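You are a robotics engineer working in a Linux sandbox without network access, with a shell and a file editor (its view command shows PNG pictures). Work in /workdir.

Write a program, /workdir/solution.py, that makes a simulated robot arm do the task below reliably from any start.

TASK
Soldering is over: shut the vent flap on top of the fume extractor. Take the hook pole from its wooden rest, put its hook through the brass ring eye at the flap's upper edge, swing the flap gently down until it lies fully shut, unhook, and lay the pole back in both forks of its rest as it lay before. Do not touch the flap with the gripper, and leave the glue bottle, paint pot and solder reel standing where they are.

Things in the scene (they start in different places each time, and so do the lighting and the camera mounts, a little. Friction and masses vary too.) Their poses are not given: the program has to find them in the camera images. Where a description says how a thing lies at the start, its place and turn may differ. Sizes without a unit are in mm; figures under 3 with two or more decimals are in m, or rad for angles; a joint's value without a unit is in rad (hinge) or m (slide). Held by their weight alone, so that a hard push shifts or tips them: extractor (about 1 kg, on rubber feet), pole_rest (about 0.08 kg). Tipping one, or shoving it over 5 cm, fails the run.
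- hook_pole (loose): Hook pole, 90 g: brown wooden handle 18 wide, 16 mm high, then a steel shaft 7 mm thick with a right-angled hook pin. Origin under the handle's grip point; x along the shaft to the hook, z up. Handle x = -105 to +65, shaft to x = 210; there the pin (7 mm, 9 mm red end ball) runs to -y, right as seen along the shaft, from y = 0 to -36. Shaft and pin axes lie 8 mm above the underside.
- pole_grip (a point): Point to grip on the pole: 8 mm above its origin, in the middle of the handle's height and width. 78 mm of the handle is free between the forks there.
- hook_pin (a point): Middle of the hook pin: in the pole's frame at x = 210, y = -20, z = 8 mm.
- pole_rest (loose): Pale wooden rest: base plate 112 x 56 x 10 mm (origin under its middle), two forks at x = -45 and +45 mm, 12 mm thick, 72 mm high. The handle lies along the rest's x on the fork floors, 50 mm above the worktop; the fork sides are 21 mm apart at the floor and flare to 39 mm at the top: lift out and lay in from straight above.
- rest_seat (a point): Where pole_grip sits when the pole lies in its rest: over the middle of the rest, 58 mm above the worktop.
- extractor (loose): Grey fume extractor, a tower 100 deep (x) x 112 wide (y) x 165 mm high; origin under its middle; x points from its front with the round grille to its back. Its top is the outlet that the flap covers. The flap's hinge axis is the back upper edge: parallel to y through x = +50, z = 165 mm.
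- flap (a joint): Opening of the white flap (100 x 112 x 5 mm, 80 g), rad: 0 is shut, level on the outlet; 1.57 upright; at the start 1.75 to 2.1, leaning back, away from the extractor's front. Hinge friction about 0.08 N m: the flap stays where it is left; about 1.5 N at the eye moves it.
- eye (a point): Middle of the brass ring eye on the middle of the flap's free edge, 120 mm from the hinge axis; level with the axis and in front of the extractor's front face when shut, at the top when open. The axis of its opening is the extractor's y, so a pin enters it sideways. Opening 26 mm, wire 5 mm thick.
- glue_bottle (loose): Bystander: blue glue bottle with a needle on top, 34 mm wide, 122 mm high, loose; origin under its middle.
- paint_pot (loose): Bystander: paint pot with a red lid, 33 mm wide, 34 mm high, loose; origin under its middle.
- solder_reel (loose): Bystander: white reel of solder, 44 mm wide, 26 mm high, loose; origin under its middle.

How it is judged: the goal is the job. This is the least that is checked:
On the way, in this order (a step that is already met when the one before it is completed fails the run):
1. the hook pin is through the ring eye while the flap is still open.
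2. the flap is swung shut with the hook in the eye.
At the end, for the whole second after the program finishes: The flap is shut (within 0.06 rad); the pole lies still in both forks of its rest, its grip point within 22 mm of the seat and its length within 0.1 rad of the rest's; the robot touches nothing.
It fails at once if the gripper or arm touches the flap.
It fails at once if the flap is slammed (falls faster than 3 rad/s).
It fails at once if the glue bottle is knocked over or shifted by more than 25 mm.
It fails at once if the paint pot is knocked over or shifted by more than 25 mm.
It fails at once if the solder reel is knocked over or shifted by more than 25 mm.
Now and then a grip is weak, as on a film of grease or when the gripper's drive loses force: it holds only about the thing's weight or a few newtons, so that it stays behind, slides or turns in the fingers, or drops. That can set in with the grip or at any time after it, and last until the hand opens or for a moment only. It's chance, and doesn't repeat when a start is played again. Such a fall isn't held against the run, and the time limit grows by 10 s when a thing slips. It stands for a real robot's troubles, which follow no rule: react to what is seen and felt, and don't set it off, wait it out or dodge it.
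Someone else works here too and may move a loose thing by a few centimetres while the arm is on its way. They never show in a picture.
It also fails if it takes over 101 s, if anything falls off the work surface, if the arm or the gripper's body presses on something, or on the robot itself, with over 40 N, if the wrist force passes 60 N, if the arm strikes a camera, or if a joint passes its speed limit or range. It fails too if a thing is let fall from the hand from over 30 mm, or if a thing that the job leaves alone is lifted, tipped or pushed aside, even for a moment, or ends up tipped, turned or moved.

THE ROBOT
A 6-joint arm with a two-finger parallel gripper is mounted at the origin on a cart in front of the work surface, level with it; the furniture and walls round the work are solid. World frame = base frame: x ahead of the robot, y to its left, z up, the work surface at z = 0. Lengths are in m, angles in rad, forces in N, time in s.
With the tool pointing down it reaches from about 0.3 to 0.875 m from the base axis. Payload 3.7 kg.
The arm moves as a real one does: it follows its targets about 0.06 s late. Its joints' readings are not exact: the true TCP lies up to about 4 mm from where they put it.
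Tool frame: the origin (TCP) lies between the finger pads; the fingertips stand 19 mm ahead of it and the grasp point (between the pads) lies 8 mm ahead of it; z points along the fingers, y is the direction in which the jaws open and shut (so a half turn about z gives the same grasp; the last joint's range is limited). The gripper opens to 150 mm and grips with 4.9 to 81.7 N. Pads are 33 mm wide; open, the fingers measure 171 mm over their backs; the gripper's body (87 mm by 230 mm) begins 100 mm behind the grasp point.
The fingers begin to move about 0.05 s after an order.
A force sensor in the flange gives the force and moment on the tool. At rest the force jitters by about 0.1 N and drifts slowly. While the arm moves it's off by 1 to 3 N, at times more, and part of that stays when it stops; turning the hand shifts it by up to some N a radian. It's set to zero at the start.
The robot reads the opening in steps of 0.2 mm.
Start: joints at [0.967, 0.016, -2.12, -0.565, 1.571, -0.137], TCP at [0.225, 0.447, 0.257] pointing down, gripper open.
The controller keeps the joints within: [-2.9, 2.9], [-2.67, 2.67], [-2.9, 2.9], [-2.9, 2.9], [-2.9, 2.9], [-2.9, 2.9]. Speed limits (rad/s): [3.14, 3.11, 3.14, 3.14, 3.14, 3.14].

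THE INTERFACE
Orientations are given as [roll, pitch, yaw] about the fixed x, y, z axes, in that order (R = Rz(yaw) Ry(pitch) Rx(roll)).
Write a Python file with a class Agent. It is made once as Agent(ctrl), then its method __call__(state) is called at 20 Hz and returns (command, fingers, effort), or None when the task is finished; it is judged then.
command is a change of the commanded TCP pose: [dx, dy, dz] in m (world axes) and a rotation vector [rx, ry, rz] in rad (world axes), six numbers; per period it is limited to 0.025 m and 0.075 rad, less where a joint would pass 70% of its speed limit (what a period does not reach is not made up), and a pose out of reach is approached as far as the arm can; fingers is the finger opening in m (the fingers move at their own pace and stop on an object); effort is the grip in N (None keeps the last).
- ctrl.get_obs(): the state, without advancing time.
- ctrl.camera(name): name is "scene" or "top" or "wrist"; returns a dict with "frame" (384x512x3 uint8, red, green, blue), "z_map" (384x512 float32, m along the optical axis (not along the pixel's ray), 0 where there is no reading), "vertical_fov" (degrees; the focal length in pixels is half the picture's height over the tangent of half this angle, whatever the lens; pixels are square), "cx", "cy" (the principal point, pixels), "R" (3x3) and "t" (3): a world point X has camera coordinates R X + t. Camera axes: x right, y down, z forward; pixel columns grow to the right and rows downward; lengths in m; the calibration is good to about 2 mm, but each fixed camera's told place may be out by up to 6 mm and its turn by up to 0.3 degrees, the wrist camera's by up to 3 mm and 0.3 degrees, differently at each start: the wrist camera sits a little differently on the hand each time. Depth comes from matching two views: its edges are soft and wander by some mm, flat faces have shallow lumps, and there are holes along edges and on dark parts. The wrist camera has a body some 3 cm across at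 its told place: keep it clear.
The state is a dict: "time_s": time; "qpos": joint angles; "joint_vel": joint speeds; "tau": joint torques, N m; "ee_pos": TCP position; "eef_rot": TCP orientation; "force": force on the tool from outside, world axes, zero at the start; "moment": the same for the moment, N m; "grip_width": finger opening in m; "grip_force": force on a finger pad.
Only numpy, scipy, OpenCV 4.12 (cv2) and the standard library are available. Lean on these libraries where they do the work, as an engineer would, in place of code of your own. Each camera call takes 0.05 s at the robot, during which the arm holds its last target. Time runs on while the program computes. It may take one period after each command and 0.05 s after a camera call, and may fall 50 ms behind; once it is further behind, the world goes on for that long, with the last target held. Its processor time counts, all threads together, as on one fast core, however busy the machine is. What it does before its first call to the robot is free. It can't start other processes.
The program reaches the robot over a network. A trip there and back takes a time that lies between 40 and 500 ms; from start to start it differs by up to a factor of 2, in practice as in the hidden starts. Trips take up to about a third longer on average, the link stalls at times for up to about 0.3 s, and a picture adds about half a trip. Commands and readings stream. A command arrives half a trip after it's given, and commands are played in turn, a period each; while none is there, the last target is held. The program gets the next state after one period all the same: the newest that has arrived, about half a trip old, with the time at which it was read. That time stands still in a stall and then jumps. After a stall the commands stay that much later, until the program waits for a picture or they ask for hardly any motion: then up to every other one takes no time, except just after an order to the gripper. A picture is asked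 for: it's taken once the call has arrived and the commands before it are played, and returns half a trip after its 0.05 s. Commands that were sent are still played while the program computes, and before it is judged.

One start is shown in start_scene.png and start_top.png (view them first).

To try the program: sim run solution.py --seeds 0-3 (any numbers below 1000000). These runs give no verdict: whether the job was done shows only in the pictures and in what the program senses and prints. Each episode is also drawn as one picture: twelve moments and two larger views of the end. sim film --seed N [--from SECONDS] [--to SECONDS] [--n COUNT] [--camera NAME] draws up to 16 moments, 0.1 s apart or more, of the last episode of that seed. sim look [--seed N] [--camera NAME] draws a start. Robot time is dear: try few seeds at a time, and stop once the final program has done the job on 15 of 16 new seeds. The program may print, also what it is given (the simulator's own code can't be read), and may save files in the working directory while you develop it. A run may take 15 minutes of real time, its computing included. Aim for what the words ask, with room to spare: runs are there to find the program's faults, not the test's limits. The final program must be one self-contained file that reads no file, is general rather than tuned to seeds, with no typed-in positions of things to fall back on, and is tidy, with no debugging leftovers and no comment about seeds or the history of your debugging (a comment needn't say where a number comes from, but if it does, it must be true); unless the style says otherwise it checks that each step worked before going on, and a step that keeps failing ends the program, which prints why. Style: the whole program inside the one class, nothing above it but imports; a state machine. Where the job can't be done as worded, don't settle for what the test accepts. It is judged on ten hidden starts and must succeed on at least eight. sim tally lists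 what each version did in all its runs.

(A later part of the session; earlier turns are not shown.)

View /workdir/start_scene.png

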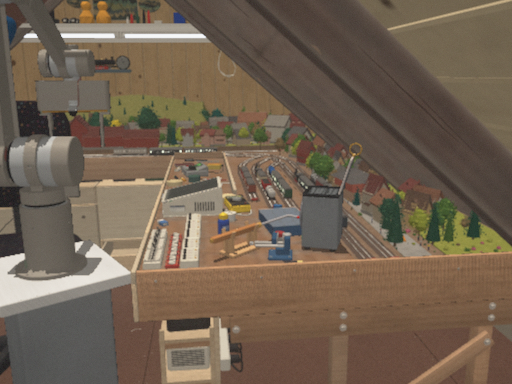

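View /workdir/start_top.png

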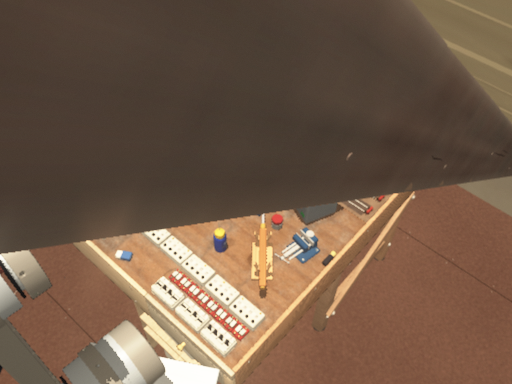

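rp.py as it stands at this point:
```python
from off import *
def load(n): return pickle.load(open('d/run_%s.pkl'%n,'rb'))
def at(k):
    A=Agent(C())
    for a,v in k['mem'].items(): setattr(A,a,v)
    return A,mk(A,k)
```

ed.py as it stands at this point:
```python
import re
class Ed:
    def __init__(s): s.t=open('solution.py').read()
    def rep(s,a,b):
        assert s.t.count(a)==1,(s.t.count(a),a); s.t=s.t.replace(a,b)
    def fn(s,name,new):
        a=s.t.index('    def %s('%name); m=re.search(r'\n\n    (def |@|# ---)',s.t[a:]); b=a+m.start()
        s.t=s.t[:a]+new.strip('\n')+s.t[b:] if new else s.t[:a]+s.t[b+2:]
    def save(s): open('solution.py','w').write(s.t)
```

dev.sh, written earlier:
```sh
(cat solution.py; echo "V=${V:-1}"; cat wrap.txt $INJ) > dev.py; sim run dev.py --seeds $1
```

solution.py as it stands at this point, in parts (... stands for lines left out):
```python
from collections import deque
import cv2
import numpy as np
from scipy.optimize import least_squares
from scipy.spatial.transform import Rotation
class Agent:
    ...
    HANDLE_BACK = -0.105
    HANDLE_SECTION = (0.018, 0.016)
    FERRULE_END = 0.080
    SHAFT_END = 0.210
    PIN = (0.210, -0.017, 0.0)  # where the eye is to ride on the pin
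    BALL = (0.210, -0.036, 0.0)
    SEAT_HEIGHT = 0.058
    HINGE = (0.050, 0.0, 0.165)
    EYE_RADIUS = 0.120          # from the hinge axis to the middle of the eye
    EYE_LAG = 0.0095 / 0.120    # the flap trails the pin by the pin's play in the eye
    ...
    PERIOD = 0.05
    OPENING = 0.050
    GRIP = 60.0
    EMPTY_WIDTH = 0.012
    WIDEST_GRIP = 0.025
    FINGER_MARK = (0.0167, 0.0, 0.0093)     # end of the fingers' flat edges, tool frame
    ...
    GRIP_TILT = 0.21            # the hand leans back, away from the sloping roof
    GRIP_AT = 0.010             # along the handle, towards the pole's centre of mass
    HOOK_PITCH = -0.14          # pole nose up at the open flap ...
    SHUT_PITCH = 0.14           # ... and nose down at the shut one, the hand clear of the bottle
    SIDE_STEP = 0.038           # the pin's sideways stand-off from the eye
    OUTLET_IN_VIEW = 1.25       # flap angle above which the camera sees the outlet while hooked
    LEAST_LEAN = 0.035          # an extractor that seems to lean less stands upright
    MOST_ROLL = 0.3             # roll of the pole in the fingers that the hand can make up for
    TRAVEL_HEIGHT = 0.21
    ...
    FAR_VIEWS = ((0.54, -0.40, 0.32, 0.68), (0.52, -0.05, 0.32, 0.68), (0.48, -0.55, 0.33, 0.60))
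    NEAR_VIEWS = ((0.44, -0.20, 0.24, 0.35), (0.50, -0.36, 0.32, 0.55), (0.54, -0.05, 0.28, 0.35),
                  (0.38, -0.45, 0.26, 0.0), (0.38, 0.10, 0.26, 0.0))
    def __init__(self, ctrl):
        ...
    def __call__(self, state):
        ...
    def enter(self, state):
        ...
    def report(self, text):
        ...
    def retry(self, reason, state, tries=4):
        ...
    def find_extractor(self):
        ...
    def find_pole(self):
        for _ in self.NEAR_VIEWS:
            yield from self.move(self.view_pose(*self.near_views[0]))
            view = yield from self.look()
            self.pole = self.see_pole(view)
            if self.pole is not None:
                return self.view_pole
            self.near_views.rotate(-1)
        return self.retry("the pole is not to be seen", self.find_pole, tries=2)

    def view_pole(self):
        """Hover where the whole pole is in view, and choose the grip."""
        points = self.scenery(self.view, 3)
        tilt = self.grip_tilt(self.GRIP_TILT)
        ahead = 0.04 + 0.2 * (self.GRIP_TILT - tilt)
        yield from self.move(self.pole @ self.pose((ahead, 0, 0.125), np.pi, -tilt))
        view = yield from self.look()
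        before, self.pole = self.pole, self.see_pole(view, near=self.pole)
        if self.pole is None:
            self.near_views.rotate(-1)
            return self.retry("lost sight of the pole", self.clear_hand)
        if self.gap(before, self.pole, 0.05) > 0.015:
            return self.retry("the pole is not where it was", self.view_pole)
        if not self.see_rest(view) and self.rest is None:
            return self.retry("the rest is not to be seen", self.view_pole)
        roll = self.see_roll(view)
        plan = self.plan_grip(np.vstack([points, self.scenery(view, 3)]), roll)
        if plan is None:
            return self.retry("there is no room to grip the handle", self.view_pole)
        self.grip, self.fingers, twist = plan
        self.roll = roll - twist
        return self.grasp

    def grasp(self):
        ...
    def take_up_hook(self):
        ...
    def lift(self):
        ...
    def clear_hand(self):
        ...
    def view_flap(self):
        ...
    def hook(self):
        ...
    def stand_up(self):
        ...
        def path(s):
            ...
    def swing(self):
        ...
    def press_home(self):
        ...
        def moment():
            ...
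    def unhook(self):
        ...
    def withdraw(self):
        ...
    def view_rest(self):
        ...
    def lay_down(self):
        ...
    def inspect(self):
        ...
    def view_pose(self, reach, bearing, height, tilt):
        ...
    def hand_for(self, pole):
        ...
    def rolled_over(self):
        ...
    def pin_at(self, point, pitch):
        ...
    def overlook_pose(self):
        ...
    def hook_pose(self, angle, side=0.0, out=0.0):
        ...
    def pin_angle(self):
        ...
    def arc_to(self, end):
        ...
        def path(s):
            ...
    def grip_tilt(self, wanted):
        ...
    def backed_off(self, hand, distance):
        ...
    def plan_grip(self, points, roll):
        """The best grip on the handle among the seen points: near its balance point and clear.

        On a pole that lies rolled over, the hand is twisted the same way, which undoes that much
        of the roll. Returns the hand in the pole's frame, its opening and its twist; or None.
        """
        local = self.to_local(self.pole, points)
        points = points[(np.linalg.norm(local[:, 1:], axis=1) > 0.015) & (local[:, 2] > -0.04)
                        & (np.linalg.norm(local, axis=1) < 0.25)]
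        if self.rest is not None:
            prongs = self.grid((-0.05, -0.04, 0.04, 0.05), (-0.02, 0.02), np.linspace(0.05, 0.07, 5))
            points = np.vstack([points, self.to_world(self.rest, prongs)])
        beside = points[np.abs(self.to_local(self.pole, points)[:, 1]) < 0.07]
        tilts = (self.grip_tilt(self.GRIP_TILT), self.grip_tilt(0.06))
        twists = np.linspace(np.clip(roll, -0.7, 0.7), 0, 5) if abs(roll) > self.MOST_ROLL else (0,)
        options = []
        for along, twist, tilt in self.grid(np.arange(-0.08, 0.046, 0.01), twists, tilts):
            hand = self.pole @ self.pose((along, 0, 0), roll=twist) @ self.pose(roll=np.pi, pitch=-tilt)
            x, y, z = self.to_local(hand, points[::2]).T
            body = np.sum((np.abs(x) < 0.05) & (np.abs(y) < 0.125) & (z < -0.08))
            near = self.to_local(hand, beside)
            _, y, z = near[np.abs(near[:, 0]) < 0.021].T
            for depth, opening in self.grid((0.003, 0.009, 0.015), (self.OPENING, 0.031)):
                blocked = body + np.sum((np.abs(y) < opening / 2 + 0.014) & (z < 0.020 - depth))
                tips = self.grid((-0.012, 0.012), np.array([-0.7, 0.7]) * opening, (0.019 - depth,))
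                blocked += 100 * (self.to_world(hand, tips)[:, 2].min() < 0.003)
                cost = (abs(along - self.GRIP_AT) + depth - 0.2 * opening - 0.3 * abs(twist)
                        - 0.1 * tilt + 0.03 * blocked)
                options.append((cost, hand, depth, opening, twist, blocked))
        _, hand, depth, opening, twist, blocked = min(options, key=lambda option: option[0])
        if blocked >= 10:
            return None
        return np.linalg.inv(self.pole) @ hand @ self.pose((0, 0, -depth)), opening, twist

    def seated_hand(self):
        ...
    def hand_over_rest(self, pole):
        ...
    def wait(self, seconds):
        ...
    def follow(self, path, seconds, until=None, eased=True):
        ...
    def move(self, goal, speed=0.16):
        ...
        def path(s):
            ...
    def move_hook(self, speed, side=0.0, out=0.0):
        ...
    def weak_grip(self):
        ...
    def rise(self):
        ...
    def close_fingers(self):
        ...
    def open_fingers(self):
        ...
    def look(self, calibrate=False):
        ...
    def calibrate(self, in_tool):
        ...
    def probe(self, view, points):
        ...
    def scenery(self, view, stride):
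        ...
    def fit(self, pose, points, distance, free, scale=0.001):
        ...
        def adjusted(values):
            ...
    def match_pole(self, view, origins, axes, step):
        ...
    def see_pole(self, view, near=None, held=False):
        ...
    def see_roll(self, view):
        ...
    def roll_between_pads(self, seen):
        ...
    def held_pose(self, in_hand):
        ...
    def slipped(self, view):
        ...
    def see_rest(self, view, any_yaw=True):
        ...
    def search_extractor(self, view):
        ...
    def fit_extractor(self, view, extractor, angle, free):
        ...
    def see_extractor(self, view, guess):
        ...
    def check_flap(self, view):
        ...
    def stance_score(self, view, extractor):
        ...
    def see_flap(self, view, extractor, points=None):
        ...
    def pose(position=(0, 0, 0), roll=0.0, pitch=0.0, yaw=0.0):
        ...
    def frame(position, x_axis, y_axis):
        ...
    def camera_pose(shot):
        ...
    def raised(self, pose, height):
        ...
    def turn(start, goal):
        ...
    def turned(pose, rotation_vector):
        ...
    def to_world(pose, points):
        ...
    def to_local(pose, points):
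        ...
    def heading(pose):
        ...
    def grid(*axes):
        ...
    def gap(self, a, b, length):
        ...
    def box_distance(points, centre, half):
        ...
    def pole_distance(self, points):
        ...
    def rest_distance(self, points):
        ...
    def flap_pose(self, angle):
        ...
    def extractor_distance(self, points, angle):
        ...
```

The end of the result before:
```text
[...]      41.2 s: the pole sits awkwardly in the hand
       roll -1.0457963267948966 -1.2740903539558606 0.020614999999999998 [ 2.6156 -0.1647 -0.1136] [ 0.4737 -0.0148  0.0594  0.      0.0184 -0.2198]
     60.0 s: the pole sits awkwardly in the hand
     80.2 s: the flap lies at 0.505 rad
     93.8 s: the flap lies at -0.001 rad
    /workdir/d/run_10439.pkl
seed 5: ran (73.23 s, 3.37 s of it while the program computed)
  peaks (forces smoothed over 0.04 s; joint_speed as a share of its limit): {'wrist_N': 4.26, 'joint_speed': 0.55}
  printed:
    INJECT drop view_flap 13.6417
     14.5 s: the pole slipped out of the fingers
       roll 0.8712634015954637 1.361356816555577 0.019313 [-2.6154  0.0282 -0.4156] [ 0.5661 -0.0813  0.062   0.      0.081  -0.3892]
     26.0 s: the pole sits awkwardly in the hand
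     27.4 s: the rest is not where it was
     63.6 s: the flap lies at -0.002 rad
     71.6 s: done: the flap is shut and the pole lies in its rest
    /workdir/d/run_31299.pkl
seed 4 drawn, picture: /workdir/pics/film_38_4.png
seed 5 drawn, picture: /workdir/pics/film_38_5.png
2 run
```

```bash
cd /workdir; sim film --seed 2 --from 24 --to 34.5 --n 12 --camera wrist; python3 -c "
from rp import *
D,L=load(1608);P=[]
for i in (8,9):
    A,v=at(D[i]);P.append(A.scenery(v,3))
A.pole=A.see_pole(v,A.pole);P=np.vstack(P);print(s(A.pole),s(A.rest))
l=A.to_local(A.pole,P);m=(abs(l[:,0])<.03)&(abs(l[:,1])<.03)&(np.linalg.norm(l[:,1:],axis=1)>.015);print(np.percentile(l[m,2],(5,50,90,99)))
for r in (0,-3.14):
    g=A.plan_grip(P,r);print(g and (s(g[0]),g[1:]))
"; cp $(ls -t pics/part* | head -1) o.png
```

View /workdir/o.png

```text
picture: /workdir/pics/part_2_2.png
[ 0.5755 -0.061   0.0115  0.      0.0032 -1.7171] [ 0.5128 -0.07    0.0034  0.      0.     -0.1464]
[-0.0092 -0.0077 -0.0067 -0.006 ]
(array([-0.0309,  0.    ,  0.015 ,  3.1416, -0.06  ,  0.    ]), (np.float64(0.05), np.float64(0.0)))
(array([-0.0309,  0.    ,  0.015 ,  3.1416, -0.06  ,  0.    ]), (np.float64(0.05), np.float64(0.0)))
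```

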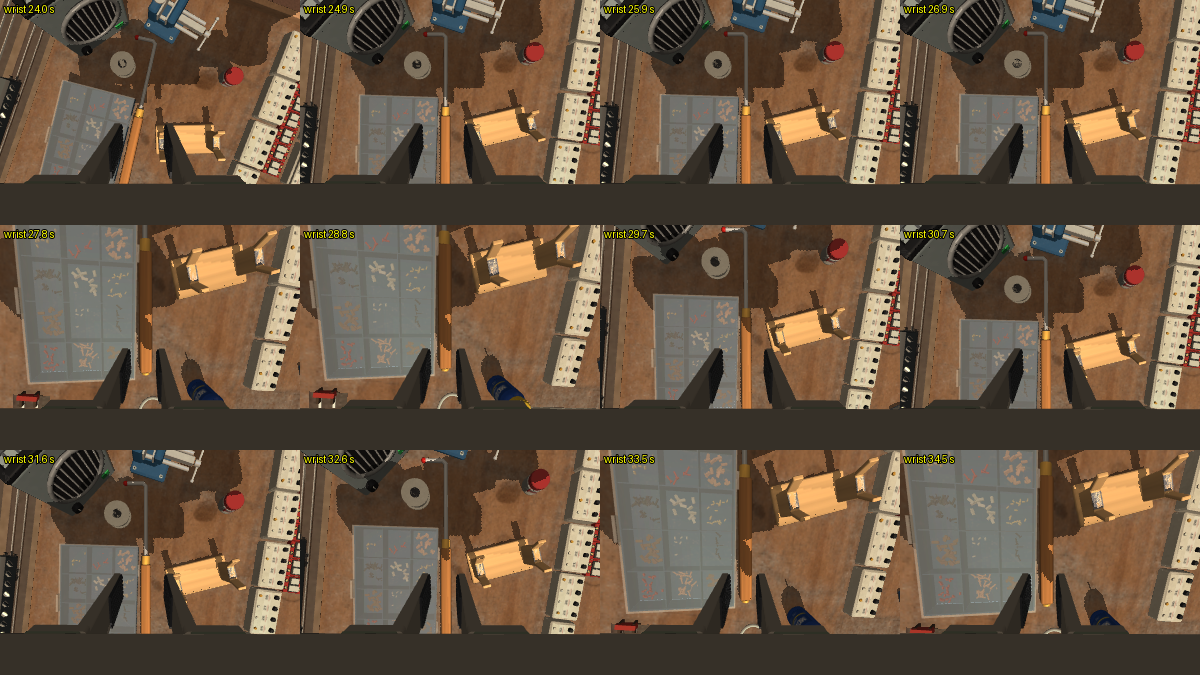

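```bash
cd /workdir; python3 - <<'E'
from ed import *
e=Ed()
e.rep('''                blocked += 100 * (self.to_world''','''                if self.pole[2, 3] < 0.045:     # down among the clutter, unseen is not free
                    seen = min(np.sum(np.abs(y - side * (opening / 2 + 0.008)) < 0.006)
                               for side in (-1, 1))
                    blocked += 100 * (seen < 20)
                blocked += 100 * (self.to_world''')
e.rep("(local[:, 2] > -0.04)","(local[:, 2] > -0.047)")
e.rep('''            return self.retry("there is no room to grip the handle", self.view_pole)''','''            self.near_views.rotate(-1)
            return self.retry("there is no room to grip the handle", self.find_pole)''')
e.save()
E
python3 -c "
from rp import *
D,L=load(1608);P=[]
for i in (8,9):
    A,v=at(D[i]);P.append(A.scenery(v,3))
A.pole=A.see_pole(v,A.pole)
for p in (P[0],np.vstack(P)): g=A.plan_grip(p,0);print(g and (s(g[0]),g[1:]))
"; sed -n 1,520p solution.py; awk 'length>105' solution.py; wc -l solution.py
```

```bash
cd /workdir; V=0 sh dev.sh 27-28; V=0 sh dev.sh 17;  V=0 sh dev.sh 11
```

```text
(array([-0.0309,  0.    ,  0.015 ,  3.1416, -0.06  ,  0.    ]), (np.float64(0.031), np.float64(0.0)))
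(array([-0.0309,  0.    ,  0.015 ,  3.1416, -0.06  ,  0.    ]), (np.float64(0.05), np.float64(0.0)))
from collections import deque

import cv2
import numpy as np
from scipy.optimize import least_squares
from scipy.spatial.transform import Rotation


class Agent:
    """Shuts the extractor's flap with the hook pole.

    A state machine: each state is a generator that yields one command per period and returns
    the next state. Poses are 4x4 matrices. The pole's frame has its origin at the grip point,
    on the shaft's axis. The pole in the hand and its targets are all measured with the wrist
    camera, so that most of that camera's mounting error cancels.
    """

    # The things
    HANDLE_BACK = -0.105
    HANDLE_SECTION = (0.018, 0.016)
    FERRULE_END = 0.080
    SHAFT_END = 0.210
    PIN = (0.210, -0.017, 0.0)  # where the eye is to ride on the pin
    BALL = (0.210, -0.036, 0.0)
    SEAT_HEIGHT = 0.058
    HINGE = (0.050, 0.0, 0.165)
    EYE_RADIUS = 0.120          # from the hinge axis to the middle of the eye
    EYE_LAG = 0.0095 / 0.120    # the flap trails the pin by the pin's play in the eye

    # The robot
    PERIOD = 0.05
    OPENING = 0.050
    GRIP = 60.0
    EMPTY_WIDTH = 0.012
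    WIDEST_GRIP = 0.025
    FINGER_MARK = (0.0167, 0.0, 0.0093)     # end of the fingers' flat edges, tool frame

    # The plan
    GRIP_TILT = 0.21            # the hand leans back, away from the sloping roof
    GRIP_AT = 0.010             # along the handle, towards the pole's centre of mass
    HOOK_PITCH = -0.14          # pole nose up at the open flap ...
    SHUT_PITCH = 0.14           # ... and nose down at the shut one, the hand clear of the bottle
    SIDE_STEP = 0.038           # the pin's sideways stand-off from the eye
    OUTLET_IN_VIEW = 1.25       # flap angle above which the camera sees the outlet while hooked
    LEAST_LEAN = 0.035          # an extractor that seems to lean less stands upright
    MOST_ROLL = 0.3             # roll of the pole in the fingers that the hand can make up for
    TRAVEL_HEIGHT = 0.21
    # Hand poses that sweep the wrist camera over the bench: reach, bearing, height, tilt
    FAR_VIEWS = ((0.54, -0.40, 0.32, 0.68), (0.52, -0.05, 0.32, 0.68), (0.48, -0.55, 0.33, 0.60))
    NEAR_VIEWS = ((0.44, -0.20, 0.24, 0.35), (0.50, -0.36, 0.32, 0.55), (0.54, -0.05, 0.28, 0.35),
                  (0.38, -0.45, 0.26, 0.0), (0.38, 0.10, 0.26, 0.0))

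    def __init__(self, ctrl):
        self.ctrl = ctrl
        self.obs = None
        self.target = None          # commanded TCP pose
        self.fingers = self.OPENING
        self.mount = None           # wrist camera in the tool frame, as told
        self.mount_error = np.zeros(3)
        self.extractor = None
        self.leaning = None         # the extractor's pose before the hook drew it upright
        self.flap = None
        self.rest = None
        self.around_rest = None     # points on the things round the rest
        self.pole = None            # where the pole was last seen lying
        self.grip = None            # the planned hand pose in the pole's frame
        self.in_hand = None         # the pole in the tool frame, while it is held
        self.view = None            # the latest wrist picture
        self.roll = 0.0             # of the held pole about its axis: 0 with the pin to the right
        self.poor_grip = False
        self.hooked_once = False
        self.shut = False
        self.near_views = deque(self.NEAR_VIEWS)
        self.failures = {}
        self.rng = np.random.default_rng(0)
        self.running = self.find_extractor()

    def __call__(self, state):
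        self.obs = state
        if self.in_hand is not None and state["grip_width"] < self.EMPTY_WIDTH:
            self.in_hand = None
            self.enter(self.retry("the pole slipped out of the fingers", self.clear_hand))
        while self.running is not None:
            try:
                return next(self.running), self.fingers, self.GRIP
            except StopIteration as finished:
                self.enter(finished.value)
        return None

    def enter(self, state):
        self.running = None if state is None else state()

    def report(self, text):
        print(f"{self.obs['time_s']:5.1f} s: {text}")

    def retry(self, reason, state, tries=4):
        """The state that deals with a failed step, or None if the step keeps failing."""
        self.failures[reason] = self.failures.get(reason, 0) + 1
        if self.failures[reason] >= tries:
            self.report(f"giving up: {reason} ({tries} times)")
            return None
        self.report(reason)
        return state

    # ------------------------------------------------------------------ states

    def find_extractor(self):
        if self.mount is None:
            self.target = self.pose(self.obs["ee_pos"], *self.obs["eef_rot"])
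            self.mount = np.linalg.inv(self.target) @ self.camera_pose(self.ctrl.camera("wrist"))
        for viewpoint in self.FAR_VIEWS:
            yield from self.move(self.view_pose(*viewpoint), speed=0.35)
            view = yield from self.look(calibrate=True)
            if self.search_extractor(view):
                return self.find_pole
        return self.retry("the extractor is not to be seen", self.find_extractor)

    def find_pole(self):
        for _ in self.NEAR_VIEWS:
            yield from self.move(self.view_pose(*self.near_views[0]))
            view = yield from self.look()
            self.pole = self.see_pole(view)
            if self.pole is not None:
                return self.view_pole
            self.near_views.rotate(-1)
        return self.retry("the pole is not to be seen", self.find_pole, tries=2)

    def view_pole(self):
        """Hover where the whole pole is in view, and choose the grip."""
        points = self.scenery(self.view, 3)
        tilt = self.grip_tilt(self.GRIP_TILT)
        ahead = 0.04 + 0.2 * (self.GRIP_TILT - tilt)
        yield from self.move(self.pole @ self.pose((ahead, 0, 0.125), np.pi, -tilt))
        view = yield from self.look()
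        before, self.pole = self.pole, self.see_pole(view, near=self.pole)
        if self.pole is None:
            self.near_views.rotate(-1)
            return self.retry("lost sight of the pole", self.clear_hand)
        if self.gap(before, self.pole, 0.05) > 0.015:
            return self.retry("the pole is not where it was", self.view_pole)
        if not self.see_rest(view) and self.rest is None:
            return self.retry("the rest is not to be seen", self.view_pole)
        roll = self.see_roll(view)
        plan = self.plan_grip(np.vstack([points, self.scenery(view, 3)]), roll)
        if plan is None:
            self.near_views.rotate(-1)
            return self.retry("there is no room to grip the handle", self.find_pole)
        self.grip, self.fingers, twist = plan
        self.roll = roll - twist
        return self.grasp

    def grasp(self):
        """Close in on the handle, measuring it afresh on the way, and grip it."""
        for distance, speed in ((0.045, 0.14), (0.0, 0.05)):
            yield from self.move(self.backed_off(self.pole @ self.grip, distance), speed)
            view = yield from self.look()
            pole = self.see_pole(view, near=self.pole)
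            if pole is None or self.gap(pole, self.pole, 0.05) > 0.004:
                yield from self.move(self.backed_off(self.target, 0.08 - distance))
                self.fingers = self.OPENING
                return self.retry("the pole is not where it was", self.view_pole)
            self.pole = pole
        yield from self.close_fingers()
        if not self.EMPTY_WIDTH < self.obs["grip_width"] < self.WIDEST_GRIP:
            return self.retry("the fingers missed the handle", self.clear_hand)
        self.roll = self.roll_between_pads(self.roll)
        self.in_hand = self.held_pose(np.linalg.inv(self.target) @ self.pole)
        self.poor_grip = self.in_hand[2, 0] < 0.03      # the hand would not lean from the roof
        pin = self.to_local(self.extractor, self.to_world(self.pole, self.PIN)) - self.HINGE
        hooked = (abs(np.hypot(pin[0], pin[2]) - self.EYE_RADIUS) < 0.016 and abs(pin[1]) < 0.035
                  and pin[2] > -0.02)
        return self.take_up_hook if hooked else self.lift

    def take_up_hook(self):
        """Raise the handle of a pole that hangs from the eye, turning it about its pin."""
        self.flap = max(self.pin_angle(), 0.0)
        pin = self.pose(self.PIN)
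        start = self.target @ self.in_hand @ pin
        turn = self.turn(start, self.hook_pose(self.flap))
        yield from self.follow(
            lambda s: self.hand_for(self.turned(start, s * turn) @ np.linalg.inv(pin)), 2.5)
        view = yield from self.look()
        self.slipped(view)
        return self.unhook

    def lift(self):
        start = self.target
        yield from self.move(self.raised(start, 0.02), speed=0.05)
        view = yield from self.look()
        if self.slipped(view):
            yield from self.move(self.raised(start, 0.001), speed=0.03)
            return self.retry("the pole did not come up with the hand", self.clear_hand)
        yield from self.rise()
        if self.poor_grip or self.rolled_over():
            return self.retry("the pole sits awkwardly in the hand", self.view_rest)
        return self.view_rest if self.shut else self.view_flap

    def clear_hand(self):
        """Open the fingers and get clear, to look for the pole again."""
        yield from self.open_fingers()
        yield from self.move(self.target @ self.pose((0, 0, -0.035)), speed=0.1)
        yield from self.rise()
        return self.find_pole

    def view_flap(self):
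        """Face the flap squarely, the hook held high above it, and measure it."""
        yield from self.move(self.hand_for(self.overlook_pose()))
        view = yield from self.look()
        if self.slipped(view):
            return self.retry("the grip gave way before hooking", self.view_rest)
        if self.hooked_once and self.check_flap(view) and self.flap < self.OUTLET_IN_VIEW + 0.2:
            return self.view_rest if self.shut else self.hook
        before = self.extractor
        if not (self.see_extractor(view, before) or self.search_extractor(view)):
            return self.retry("the flap is not to be seen", self.view_flap)
        if self.gap(before, self.extractor, 0.1) > 0.015:
            return self.retry("the extractor is not where it was", self.view_flap)
        return self.hook

    def hook(self):
        """Bring the pin down beside the eye, check that all is as it was, and slide it in."""
        yield from self.move_hook(side=self.SIDE_STEP, out=0.035, speed=0.13)
        yield from self.move_hook(side=self.SIDE_STEP, speed=0.08)
        view = yield from self.look()
        if self.slipped(view):
            return self.retry("the grip gave way before hooking", self.withdraw)
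        if self.flap > self.OUTLET_IN_VIEW:
            extractor, _, share = self.fit_extractor(view, self.extractor, self.flap, (0, 1, 2, 5))
            if share < 0.8 or self.gap(extractor, self.extractor, 0.07) > 0.005:
                yield from self.move(self.raised(self.target, 0.06), speed=0.1)
                return self.retry("the extractor is not where it was", self.view_flap)
        yield from self.move_hook(speed=0.03)
        self.hooked_once = True
        return self.stand_up if self.extractor[2, 2] < np.cos(self.LEAST_LEAN) else self.swing

    def stand_up(self):
        """A leaning extractor rocks onto its feet before its flap yields: follow the eye there."""
        self.leaning = self.extractor
        rock = np.cross(self.leaning[:3, 2], (0, 0, 1))

        def path(s):
            self.extractor = self.turned(self.leaning, s * rock)
            return self.hand_for(self.hook_pose(self.flap - self.EYE_LAG * min(3 * s, 1.0)))

        yield from self.follow(path, 1.8)
        view = yield from self.look()
        if self.flap > self.OUTLET_IN_VIEW:
            self.see_extractor(view, self.extractor)
        if self.slipped(view):
            return self.retry("the grip gave way in the swing", self.unhook)
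        return self.swing

    def swing(self):
        """Lead the pin round the hinge in stages, checking grip and flap after each."""
        stages = max(1, int(np.ceil(self.flap / 0.53)))
        for end in np.linspace(self.flap, -0.015, stages + 1)[1:]:
            yield from self.follow(self.arc_to(end), 1.4, until=self.weak_grip)
            view = yield from self.look()
            slipped = self.slipped(view)
            expected = float(np.clip(self.pin_angle() + self.EYE_LAG, 0.0, self.flap))
            self.flap = expected
            if slipped:
                return self.retry("the grip gave way in the swing", self.unhook)
            if expected > self.OUTLET_IN_VIEW:
                extractor, angle, share = self.fit_extractor(view, self.extractor, expected, range(6))
                hinge = self.pose(self.HINGE)
                if share > 0.8 and self.gap(extractor @ hinge, self.extractor @ hinge, -0.1) > 0.006:
                    self.extractor = extractor
                if share > 0.8 and angle > expected + 0.25:
                    return self.retry("the flap did not follow the hook", self.unhook)
        return self.press_home

    def press_home(self):
        """Creep on until the wrist feels the flap land on the outlet."""
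        def moment():
            return np.dot(self.obs["moment"], self.extractor[:3, 1])

        free = moment()
        yield from self.follow(self.arc_to(-self.EYE_LAG - 0.04), 3.2, eased=False,
                               until=lambda: free - moment() > 0.4 or self.weak_grip())
        self.flap = 0.0
        return self.unhook

    def unhook(self):
        yield from self.move_hook(speed=0.03)
        side = self.SIDE_STEP
        if self.leaning is not None:    # it may rock back, its eye following the hook
            eye = self.to_world(self.leaning @ self.flap_pose(self.flap), (-self.EYE_RADIUS, 0, 0))
            side += max(self.to_local(self.extractor, eye)[1], 0.0)
        yield from self.move_hook(side=side, speed=0.04)
        yield from self.move_hook(side=side, out=0.035, speed=0.08)
        return self.withdraw

    def withdraw(self):
        """Lift the hook away from the eye and see how the flap lies."""
        yield from self.move(self.raised(self.target, 0.04), speed=0.12)
        yield from self.move(self.hand_for(self.overlook_pose()))
        view = yield from self.look()
        self.slipped(view)
        self.check_flap(view)
        if not self.shut:
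            return self.retry("the flap is not shut yet",
                              self.view_rest if self.poor_grip else self.view_flap)
        return self.view_rest

    def view_rest(self):
        """Carry the pole to above and beside the rest, where it hides none of it."""
        above = self.pose((-0.02, 0.055, self.TRAVEL_HEIGHT), pitch=0.15)
        yield from self.move(self.hand_over_rest(above))
        view = yield from self.look()
        self.slipped(view)
        before = self.rest
        if not self.see_rest(view):
            return self.retry("the rest is not to be seen", self.view_rest)
        if self.gap(before, self.rest, 0.045) > 0.012:
            return self.retry("the rest is not where it was", self.view_rest)
        self.around_rest = self.scenery(view, 2)
        return self.lay_down

    def lay_down(self):
        yield from self.move(self.raised(self.seated_hand(), 0.10))
        yield from self.move(self.raised(self.seated_hand(), 0.035), speed=0.11)
        view = yield from self.look()
        self.slipped(view)
        before = self.rest
        if self.see_rest(view, any_yaw=False) and self.gap(before, self.rest, 0.045) > 0.005:
            yield from self.rise()
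            return self.retry("the rest is not where it was", self.view_rest)
        yield from self.move(self.raised(self.seated_hand(), 0.012), speed=0.05)
        yield from self.move(self.raised(self.seated_hand(), 0.001), speed=0.02)
        self.pole = self.target @ self.in_hand
        yield from self.wait(0.2)
        yield from self.open_fingers()
        yield from self.move(self.backed_off(self.target, 0.045), speed=0.1)
        yield from self.move(self.rest @ self.pose((0.04, 0, 0.185), np.pi, -self.GRIP_TILT))
        return self.inspect

    def inspect(self):
        view = yield from self.look()
        pole = self.see_pole(view, near=self.pole)
        if pole is None:
            return self.retry("lost sight of the pole", self.clear_hand)
        self.pole = pole
        self.see_rest(view)
        if not self.shut:
            return self.view_pole
        seat = self.raised(self.rest, self.SEAT_HEIGHT)
        if self.gap(pole, seat, 0.1) > 0.008 or abs(self.see_roll(view)) > 0.6:
            return self.retry("the pole is not properly seated", self.view_pole)
        self.report("done: the flap is shut and the pole lies in its rest")
        return None

    # ------------------------------------------------------------------ planning

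    def view_pose(self, reach, bearing, height, tilt):
        position = (reach * np.cos(bearing), reach * np.sin(bearing), height)
        return self.pose(position, np.pi, -tilt, bearing)

    def hand_for(self, pole):
        return pole @ np.linalg.inv(self.in_hand)

    def rolled_over(self):
        return abs(self.roll) > self.MOST_ROLL

    def pin_at(self, point, pitch):
        """The pole with its pin at a point of the extractor's frame, parallel to the hinge."""
        across = self.extractor[:3, 1]
        level = self.frame(self.to_world(self.extractor, point), np.cross(across, (0, 0, 1)), across)
        return level @ self.pose(pitch=pitch) @ self.pose(np.negative(self.PIN))

    def overlook_pose(self):
        return self.pin_at((0.03, 0.0, 0.36), -0.42)

    def hook_pose(self, angle, side=0.0, out=0.0):
        """The pole with its pin in (or beside, or outside) the eye of a flap at this angle."""
        eye = self.to_world(self.flap_pose(angle), (-self.EYE_RADIUS - out, side, 0))
        return self.pin_at(eye, np.interp(angle, (0.0, 1.3), (self.SHUT_PITCH, self.HOOK_PITCH)))

    def pin_angle(self):
        """The angle round the hinge at which the pin now is."""
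        pin = self.to_local(self.extractor, self.to_world(self.target @ self.in_hand, self.PIN))
        return np.arctan2(pin[2] - self.HINGE[2], self.HINGE[0] - pin[0])

    def arc_to(self, end):
        """The hand's path that takes the pin round the hinge, blending in from where it is."""
        start = self.pin_angle()
        error = np.linalg.inv(self.hand_for(self.hook_pose(start))) @ self.target
        turn = Rotation.from_matrix(error[:3, :3]).as_euler("xyz")

        def path(s):
            left = max(1 - 2 * s, 0.0)
            hand = self.hand_for(self.hook_pose(start + s * (end - start)))
            return hand @ self.pose(left * error[:3, 3], *(left * turn))

        return path

    def grip_tilt(self, wanted):
        """The hand's lean from square to the pole, less where the elbow would fold too far."""
        most = np.interp(np.hypot(*self.pole[:2, 3]), (0.36, 0.45, 0.55), (0.0, self.GRIP_TILT, 0.7))
        slope = np.arcsin(self.pole[2, 0])
        return np.clip(slope + wanted, -0.2, most) - slope

    def backed_off(self, hand, distance):
        """The hand moved off the pole, square to it and parallel to the pads."""
        return self.pose(distance * np.cross(hand[:3, 1], self.pole[:3, 0])) @ hand

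    def plan_grip(self, points, roll):
        """The best grip on the handle among the seen points: near its balance point and clear.

        On a pole that lies rolled over, the hand is twisted the same way, which undoes that much
        of the roll. Returns the hand in the pole's frame, its opening and its twist; or None.
        """
        local = self.to_local(self.pole, points)
        points = points[(np.linalg.norm(local[:, 1:], axis=1) > 0.015) & (local[:, 2] > -0.047)
                        & (np.linalg.norm(local, axis=1) < 0.25)]
        if self.rest is not None:
            prongs = self.grid((-0.05, -0.04, 0.04, 0.05), (-0.02, 0.02), np.linspace(0.05, 0.07, 5))
            points = np.vstack([points, self.to_world(self.rest, prongs)])
        beside = points[np.abs(self.to_local(self.pole, points)[:, 1]) < 0.07]
        tilts = (self.grip_tilt(self.GRIP_TILT), self.grip_tilt(0.06))
        twists = np.linspace(np.clip(roll, -0.7, 0.7), 0, 5) if abs(roll) > self.MOST_ROLL else (0,)
        options = []
        for along, twist, tilt in self.grid(np.arange(-0.08, 0.046, 0.01), twists, tilts):
            hand = self.pole @ self.pose((along, 0, 0), roll=twist) @ self.pose(roll=np.pi, pitch=-tilt)
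            x, y, z = self.to_local(hand, points[::2]).T
            body = np.sum((np.abs(x) < 0.05) & (np.abs(y) < 0.125) & (z < -0.08))
            near = self.to_local(hand, beside)
            _, y, z = near[np.abs(near[:, 0]) < 0.021].T
            for depth, opening in self.grid((0.003, 0.009, 0.015), (self.OPENING, 0.031)):
                blocked = body + np.sum((np.abs(y) < opening / 2 + 0.014) & (z < 0.020 - depth))
                tips = self.grid((-0.012, 0.012), np.array([-0.7, 0.7]) * opening, (0.019 - depth,))
                if self.pole[2, 3] < 0.045:     # down among the clutter, unseen is not free
                    seen = min(np.sum(np.abs(y - side * (opening / 2 + 0.008)) < 0.006)
                               for side in (-1, 1))
                    blocked += 100 * (seen < 20)
                blocked += 100 * (self.to_world(hand, tips)[:, 2].min() < 0.003)
                cost = (abs(along - self.GRIP_AT) + depth - 0.2 * opening - 0.3 * abs(twist)
                        - 0.1 * tilt + 0.03 * blocked)
                options.append((cost, hand, depth, opening, twist, blocked))
        _, hand, depth, opening, twist, blocked = min(options, key=lambda option: option[0])
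        if blocked >= 10:
            return None
        return np.linalg.inv(self.pole) @ hand @ self.pose((0, 0, -depth)), opening, twist

    def seated_hand(self):
        """The hand pose that lays the pole in the forks.

        A pole that has slid in the fingers is laid off centre, so that they miss the forks.
        One that was picked up rolled over is rolled back as far as the hand has room to, and
        let go just above the fork floors to settle on its next side.
        """
        along = self.to_local(self.in_hand, (0, 0, 0))[0]
        fingers = np.clip(along, -0.014, 0.014) if along > -0.026 else min(along, -0.074)
        seat = self.pose((fingers - along, 0, self.SEAT_HEIGHT))
        if not self.rolled_over():
            return self.hand_over_rest(seat)
        points = self.around_rest
        for back in np.sign(self.roll) * np.linspace(min(abs(self.roll), 1.0), 0.0, 21):
            ball = self.to_world(self.rest @ seat @ self.pose(roll=self.roll - back), self.BALL)
            under = points[np.linalg.norm(points[:, :2] - ball[:2], axis=1) < 0.015, 2]
            rise = max(under.max(initial=0.0) + 0.004 - ball[2], 0.0)
            pole = self.pose((0, 0, 0.007 + 0.2 * rise)) @ seat @ self.pose(pitch=-rise / 0.255)
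            hand = self.hand_for(self.rest @ pole @ self.pose(roll=self.roll - back))
            body = self.box_distance(self.to_local(hand, points), (0, 0, -0.15), (0.044, 0.115, 0.06))
            if np.sum(body < 0.015) < 3:
                break
        return hand

    def hand_over_rest(self, pole):
        """The hand for a pole pose in the rest's frame, tilted no more than the arm allows."""
        hand = self.hand_for(self.rest @ pole @ self.pose(roll=self.roll * self.rolled_over()))
        tilt = np.arcsin(hand[2, 0])
        return hand @ self.pose(pitch=np.clip(tilt, -0.35, 0.42) - tilt)

    # ------------------------------------------------------------------ motion

    def wait(self, seconds):
        for _ in range(round(seconds / self.PERIOD)):
            yield np.zeros(6)

    def follow(self, path, seconds, until=None, eased=True):
        """Run along path(0..1) to its end, or until a condition holds."""
        steps = int(np.ceil(seconds / self.PERIOD))
        for step in range(1, steps + 1):
            if until is not None and until():
                return
            goal = path(0.5 - 0.5 * np.cos(np.pi * step / steps) if eased else step / steps)
            command = np.r_[goal[:3, 3] - self.target[:3, 3], self.turn(self.target, goal)]
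            self.target = goal
            yield command

    def move(self, goal, speed=0.16):
        """Move the hand to a pose, sweeping round the base rather than cutting in towards it."""
        start = self.target
        turn = self.turn(start, goal)
        a, b = (np.array([np.hypot(x, y), np.arctan2(y, x), z])
                for x, y, z in (start[:3, 3], goal[:3, 3]))

        def path(s):
            reach, bearing, height = a + s * (b - a)
            pose = self.turned(start, s * turn)
            pose[:3, 3] = reach * np.cos(bearing), reach * np.sin(bearing), height
            return pose

        distance = self.gap(start, goal, 0.0 if self.in_hand is None else self.SHAFT_END)
        yield from self.follow(path, max(distance / speed, np.linalg.norm(turn) / 0.7, 0.4))

    def move_hook(self, speed, side=0.0, out=0.0):
        yield from self.move(self.hand_for(self.hook_pose(self.flap, side, out)), speed)

    def weak_grip(self):
        return self.obs["grip_force"] < 0.75 * self.GRIP

    def rise(self):
        height = max(self.TRAVEL_HEIGHT - self.target[2, 3], 0.0)
        yield from self.move(self.raised(self.target, height), speed=0.13)

    def close_fingers(self):
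        self.fingers = 0.0
        deadline = self.obs["time_s"] + 2.5
944 solution.py
```

```text
seed 27: ran (48.43 s, 2.33 s of it while the program computed)
  peaks (forces smoothed over 0.04 s; joint_speed as a share of its limit): {'wrist_N': 5.66, 'joint_speed': 0.49}; upsets: ['extractor was moved 32 mm at 6.2 s']
  printed:
     15.1 s: the extractor is not where it was
     38.6 s: the flap lies at -0.008 rad
     46.9 s: done: the flap is shut and the pole lies in its rest
    /workdir/d/run_21273.pkl
seed 28: ran (50.12 s, 2.17 s of it while the program computed)
  peaks (forces smoothed over 0.04 s; joint_speed as a share of its limit): {'wrist_N': 5.45, 'joint_speed': 0.52}
  printed:
     39.6 s: the flap lies at -0.006 rad
     48.5 s: done: the flap is shut and the pole lies in its rest
    /workdir/d/run_9331.pkl
seed 27 drawn, picture: /workdir/pics/film_40_27.png
seed 28 drawn, picture: /workdir/pics/film_40_28.png
2 run
seed 17: ran (49.87 s, 2.11 s of it while the program computed)
  peaks (forces smoothed over 0.04 s; joint_speed as a share of its limit): {'wrist_N': 3.7, 'joint_speed': 0.47}
  printed:
     39.1 s: the flap lies at -0.006 rad
     48.3 s: done: the flap is shut and the pole lies in its rest
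    /workdir/d/run_94311.pkl
seed 17 drawn, picture: /workdir/pics/film_41_17.png
1 run
seed 11: ran (53.85 s, 2.3 s of it while the program computed)
  peaks (forces smoothed over 0.04 s; joint_speed as a share of its limit): {'wrist_N': 4.18, 'joint_speed': 0.45}
  printed:
       held True [-0.0102 -0.0005  0.0003] [0.1953 0.0165 0.0439] w 0.0180 18.2 F [-2.6 -1.1  0.8] [-0.02 -0.26 -0.02]
     12.1 s: the pole did not come up with the hand
     43.8 s: the flap lies at 0.004 rad
     52.3 s: done: the flap is shut and the pole lies in its rest
    /workdir/d/run_15715.pkl
seed 11 drawn, picture: /workdir/pics/film_42_11.png
1 run
```

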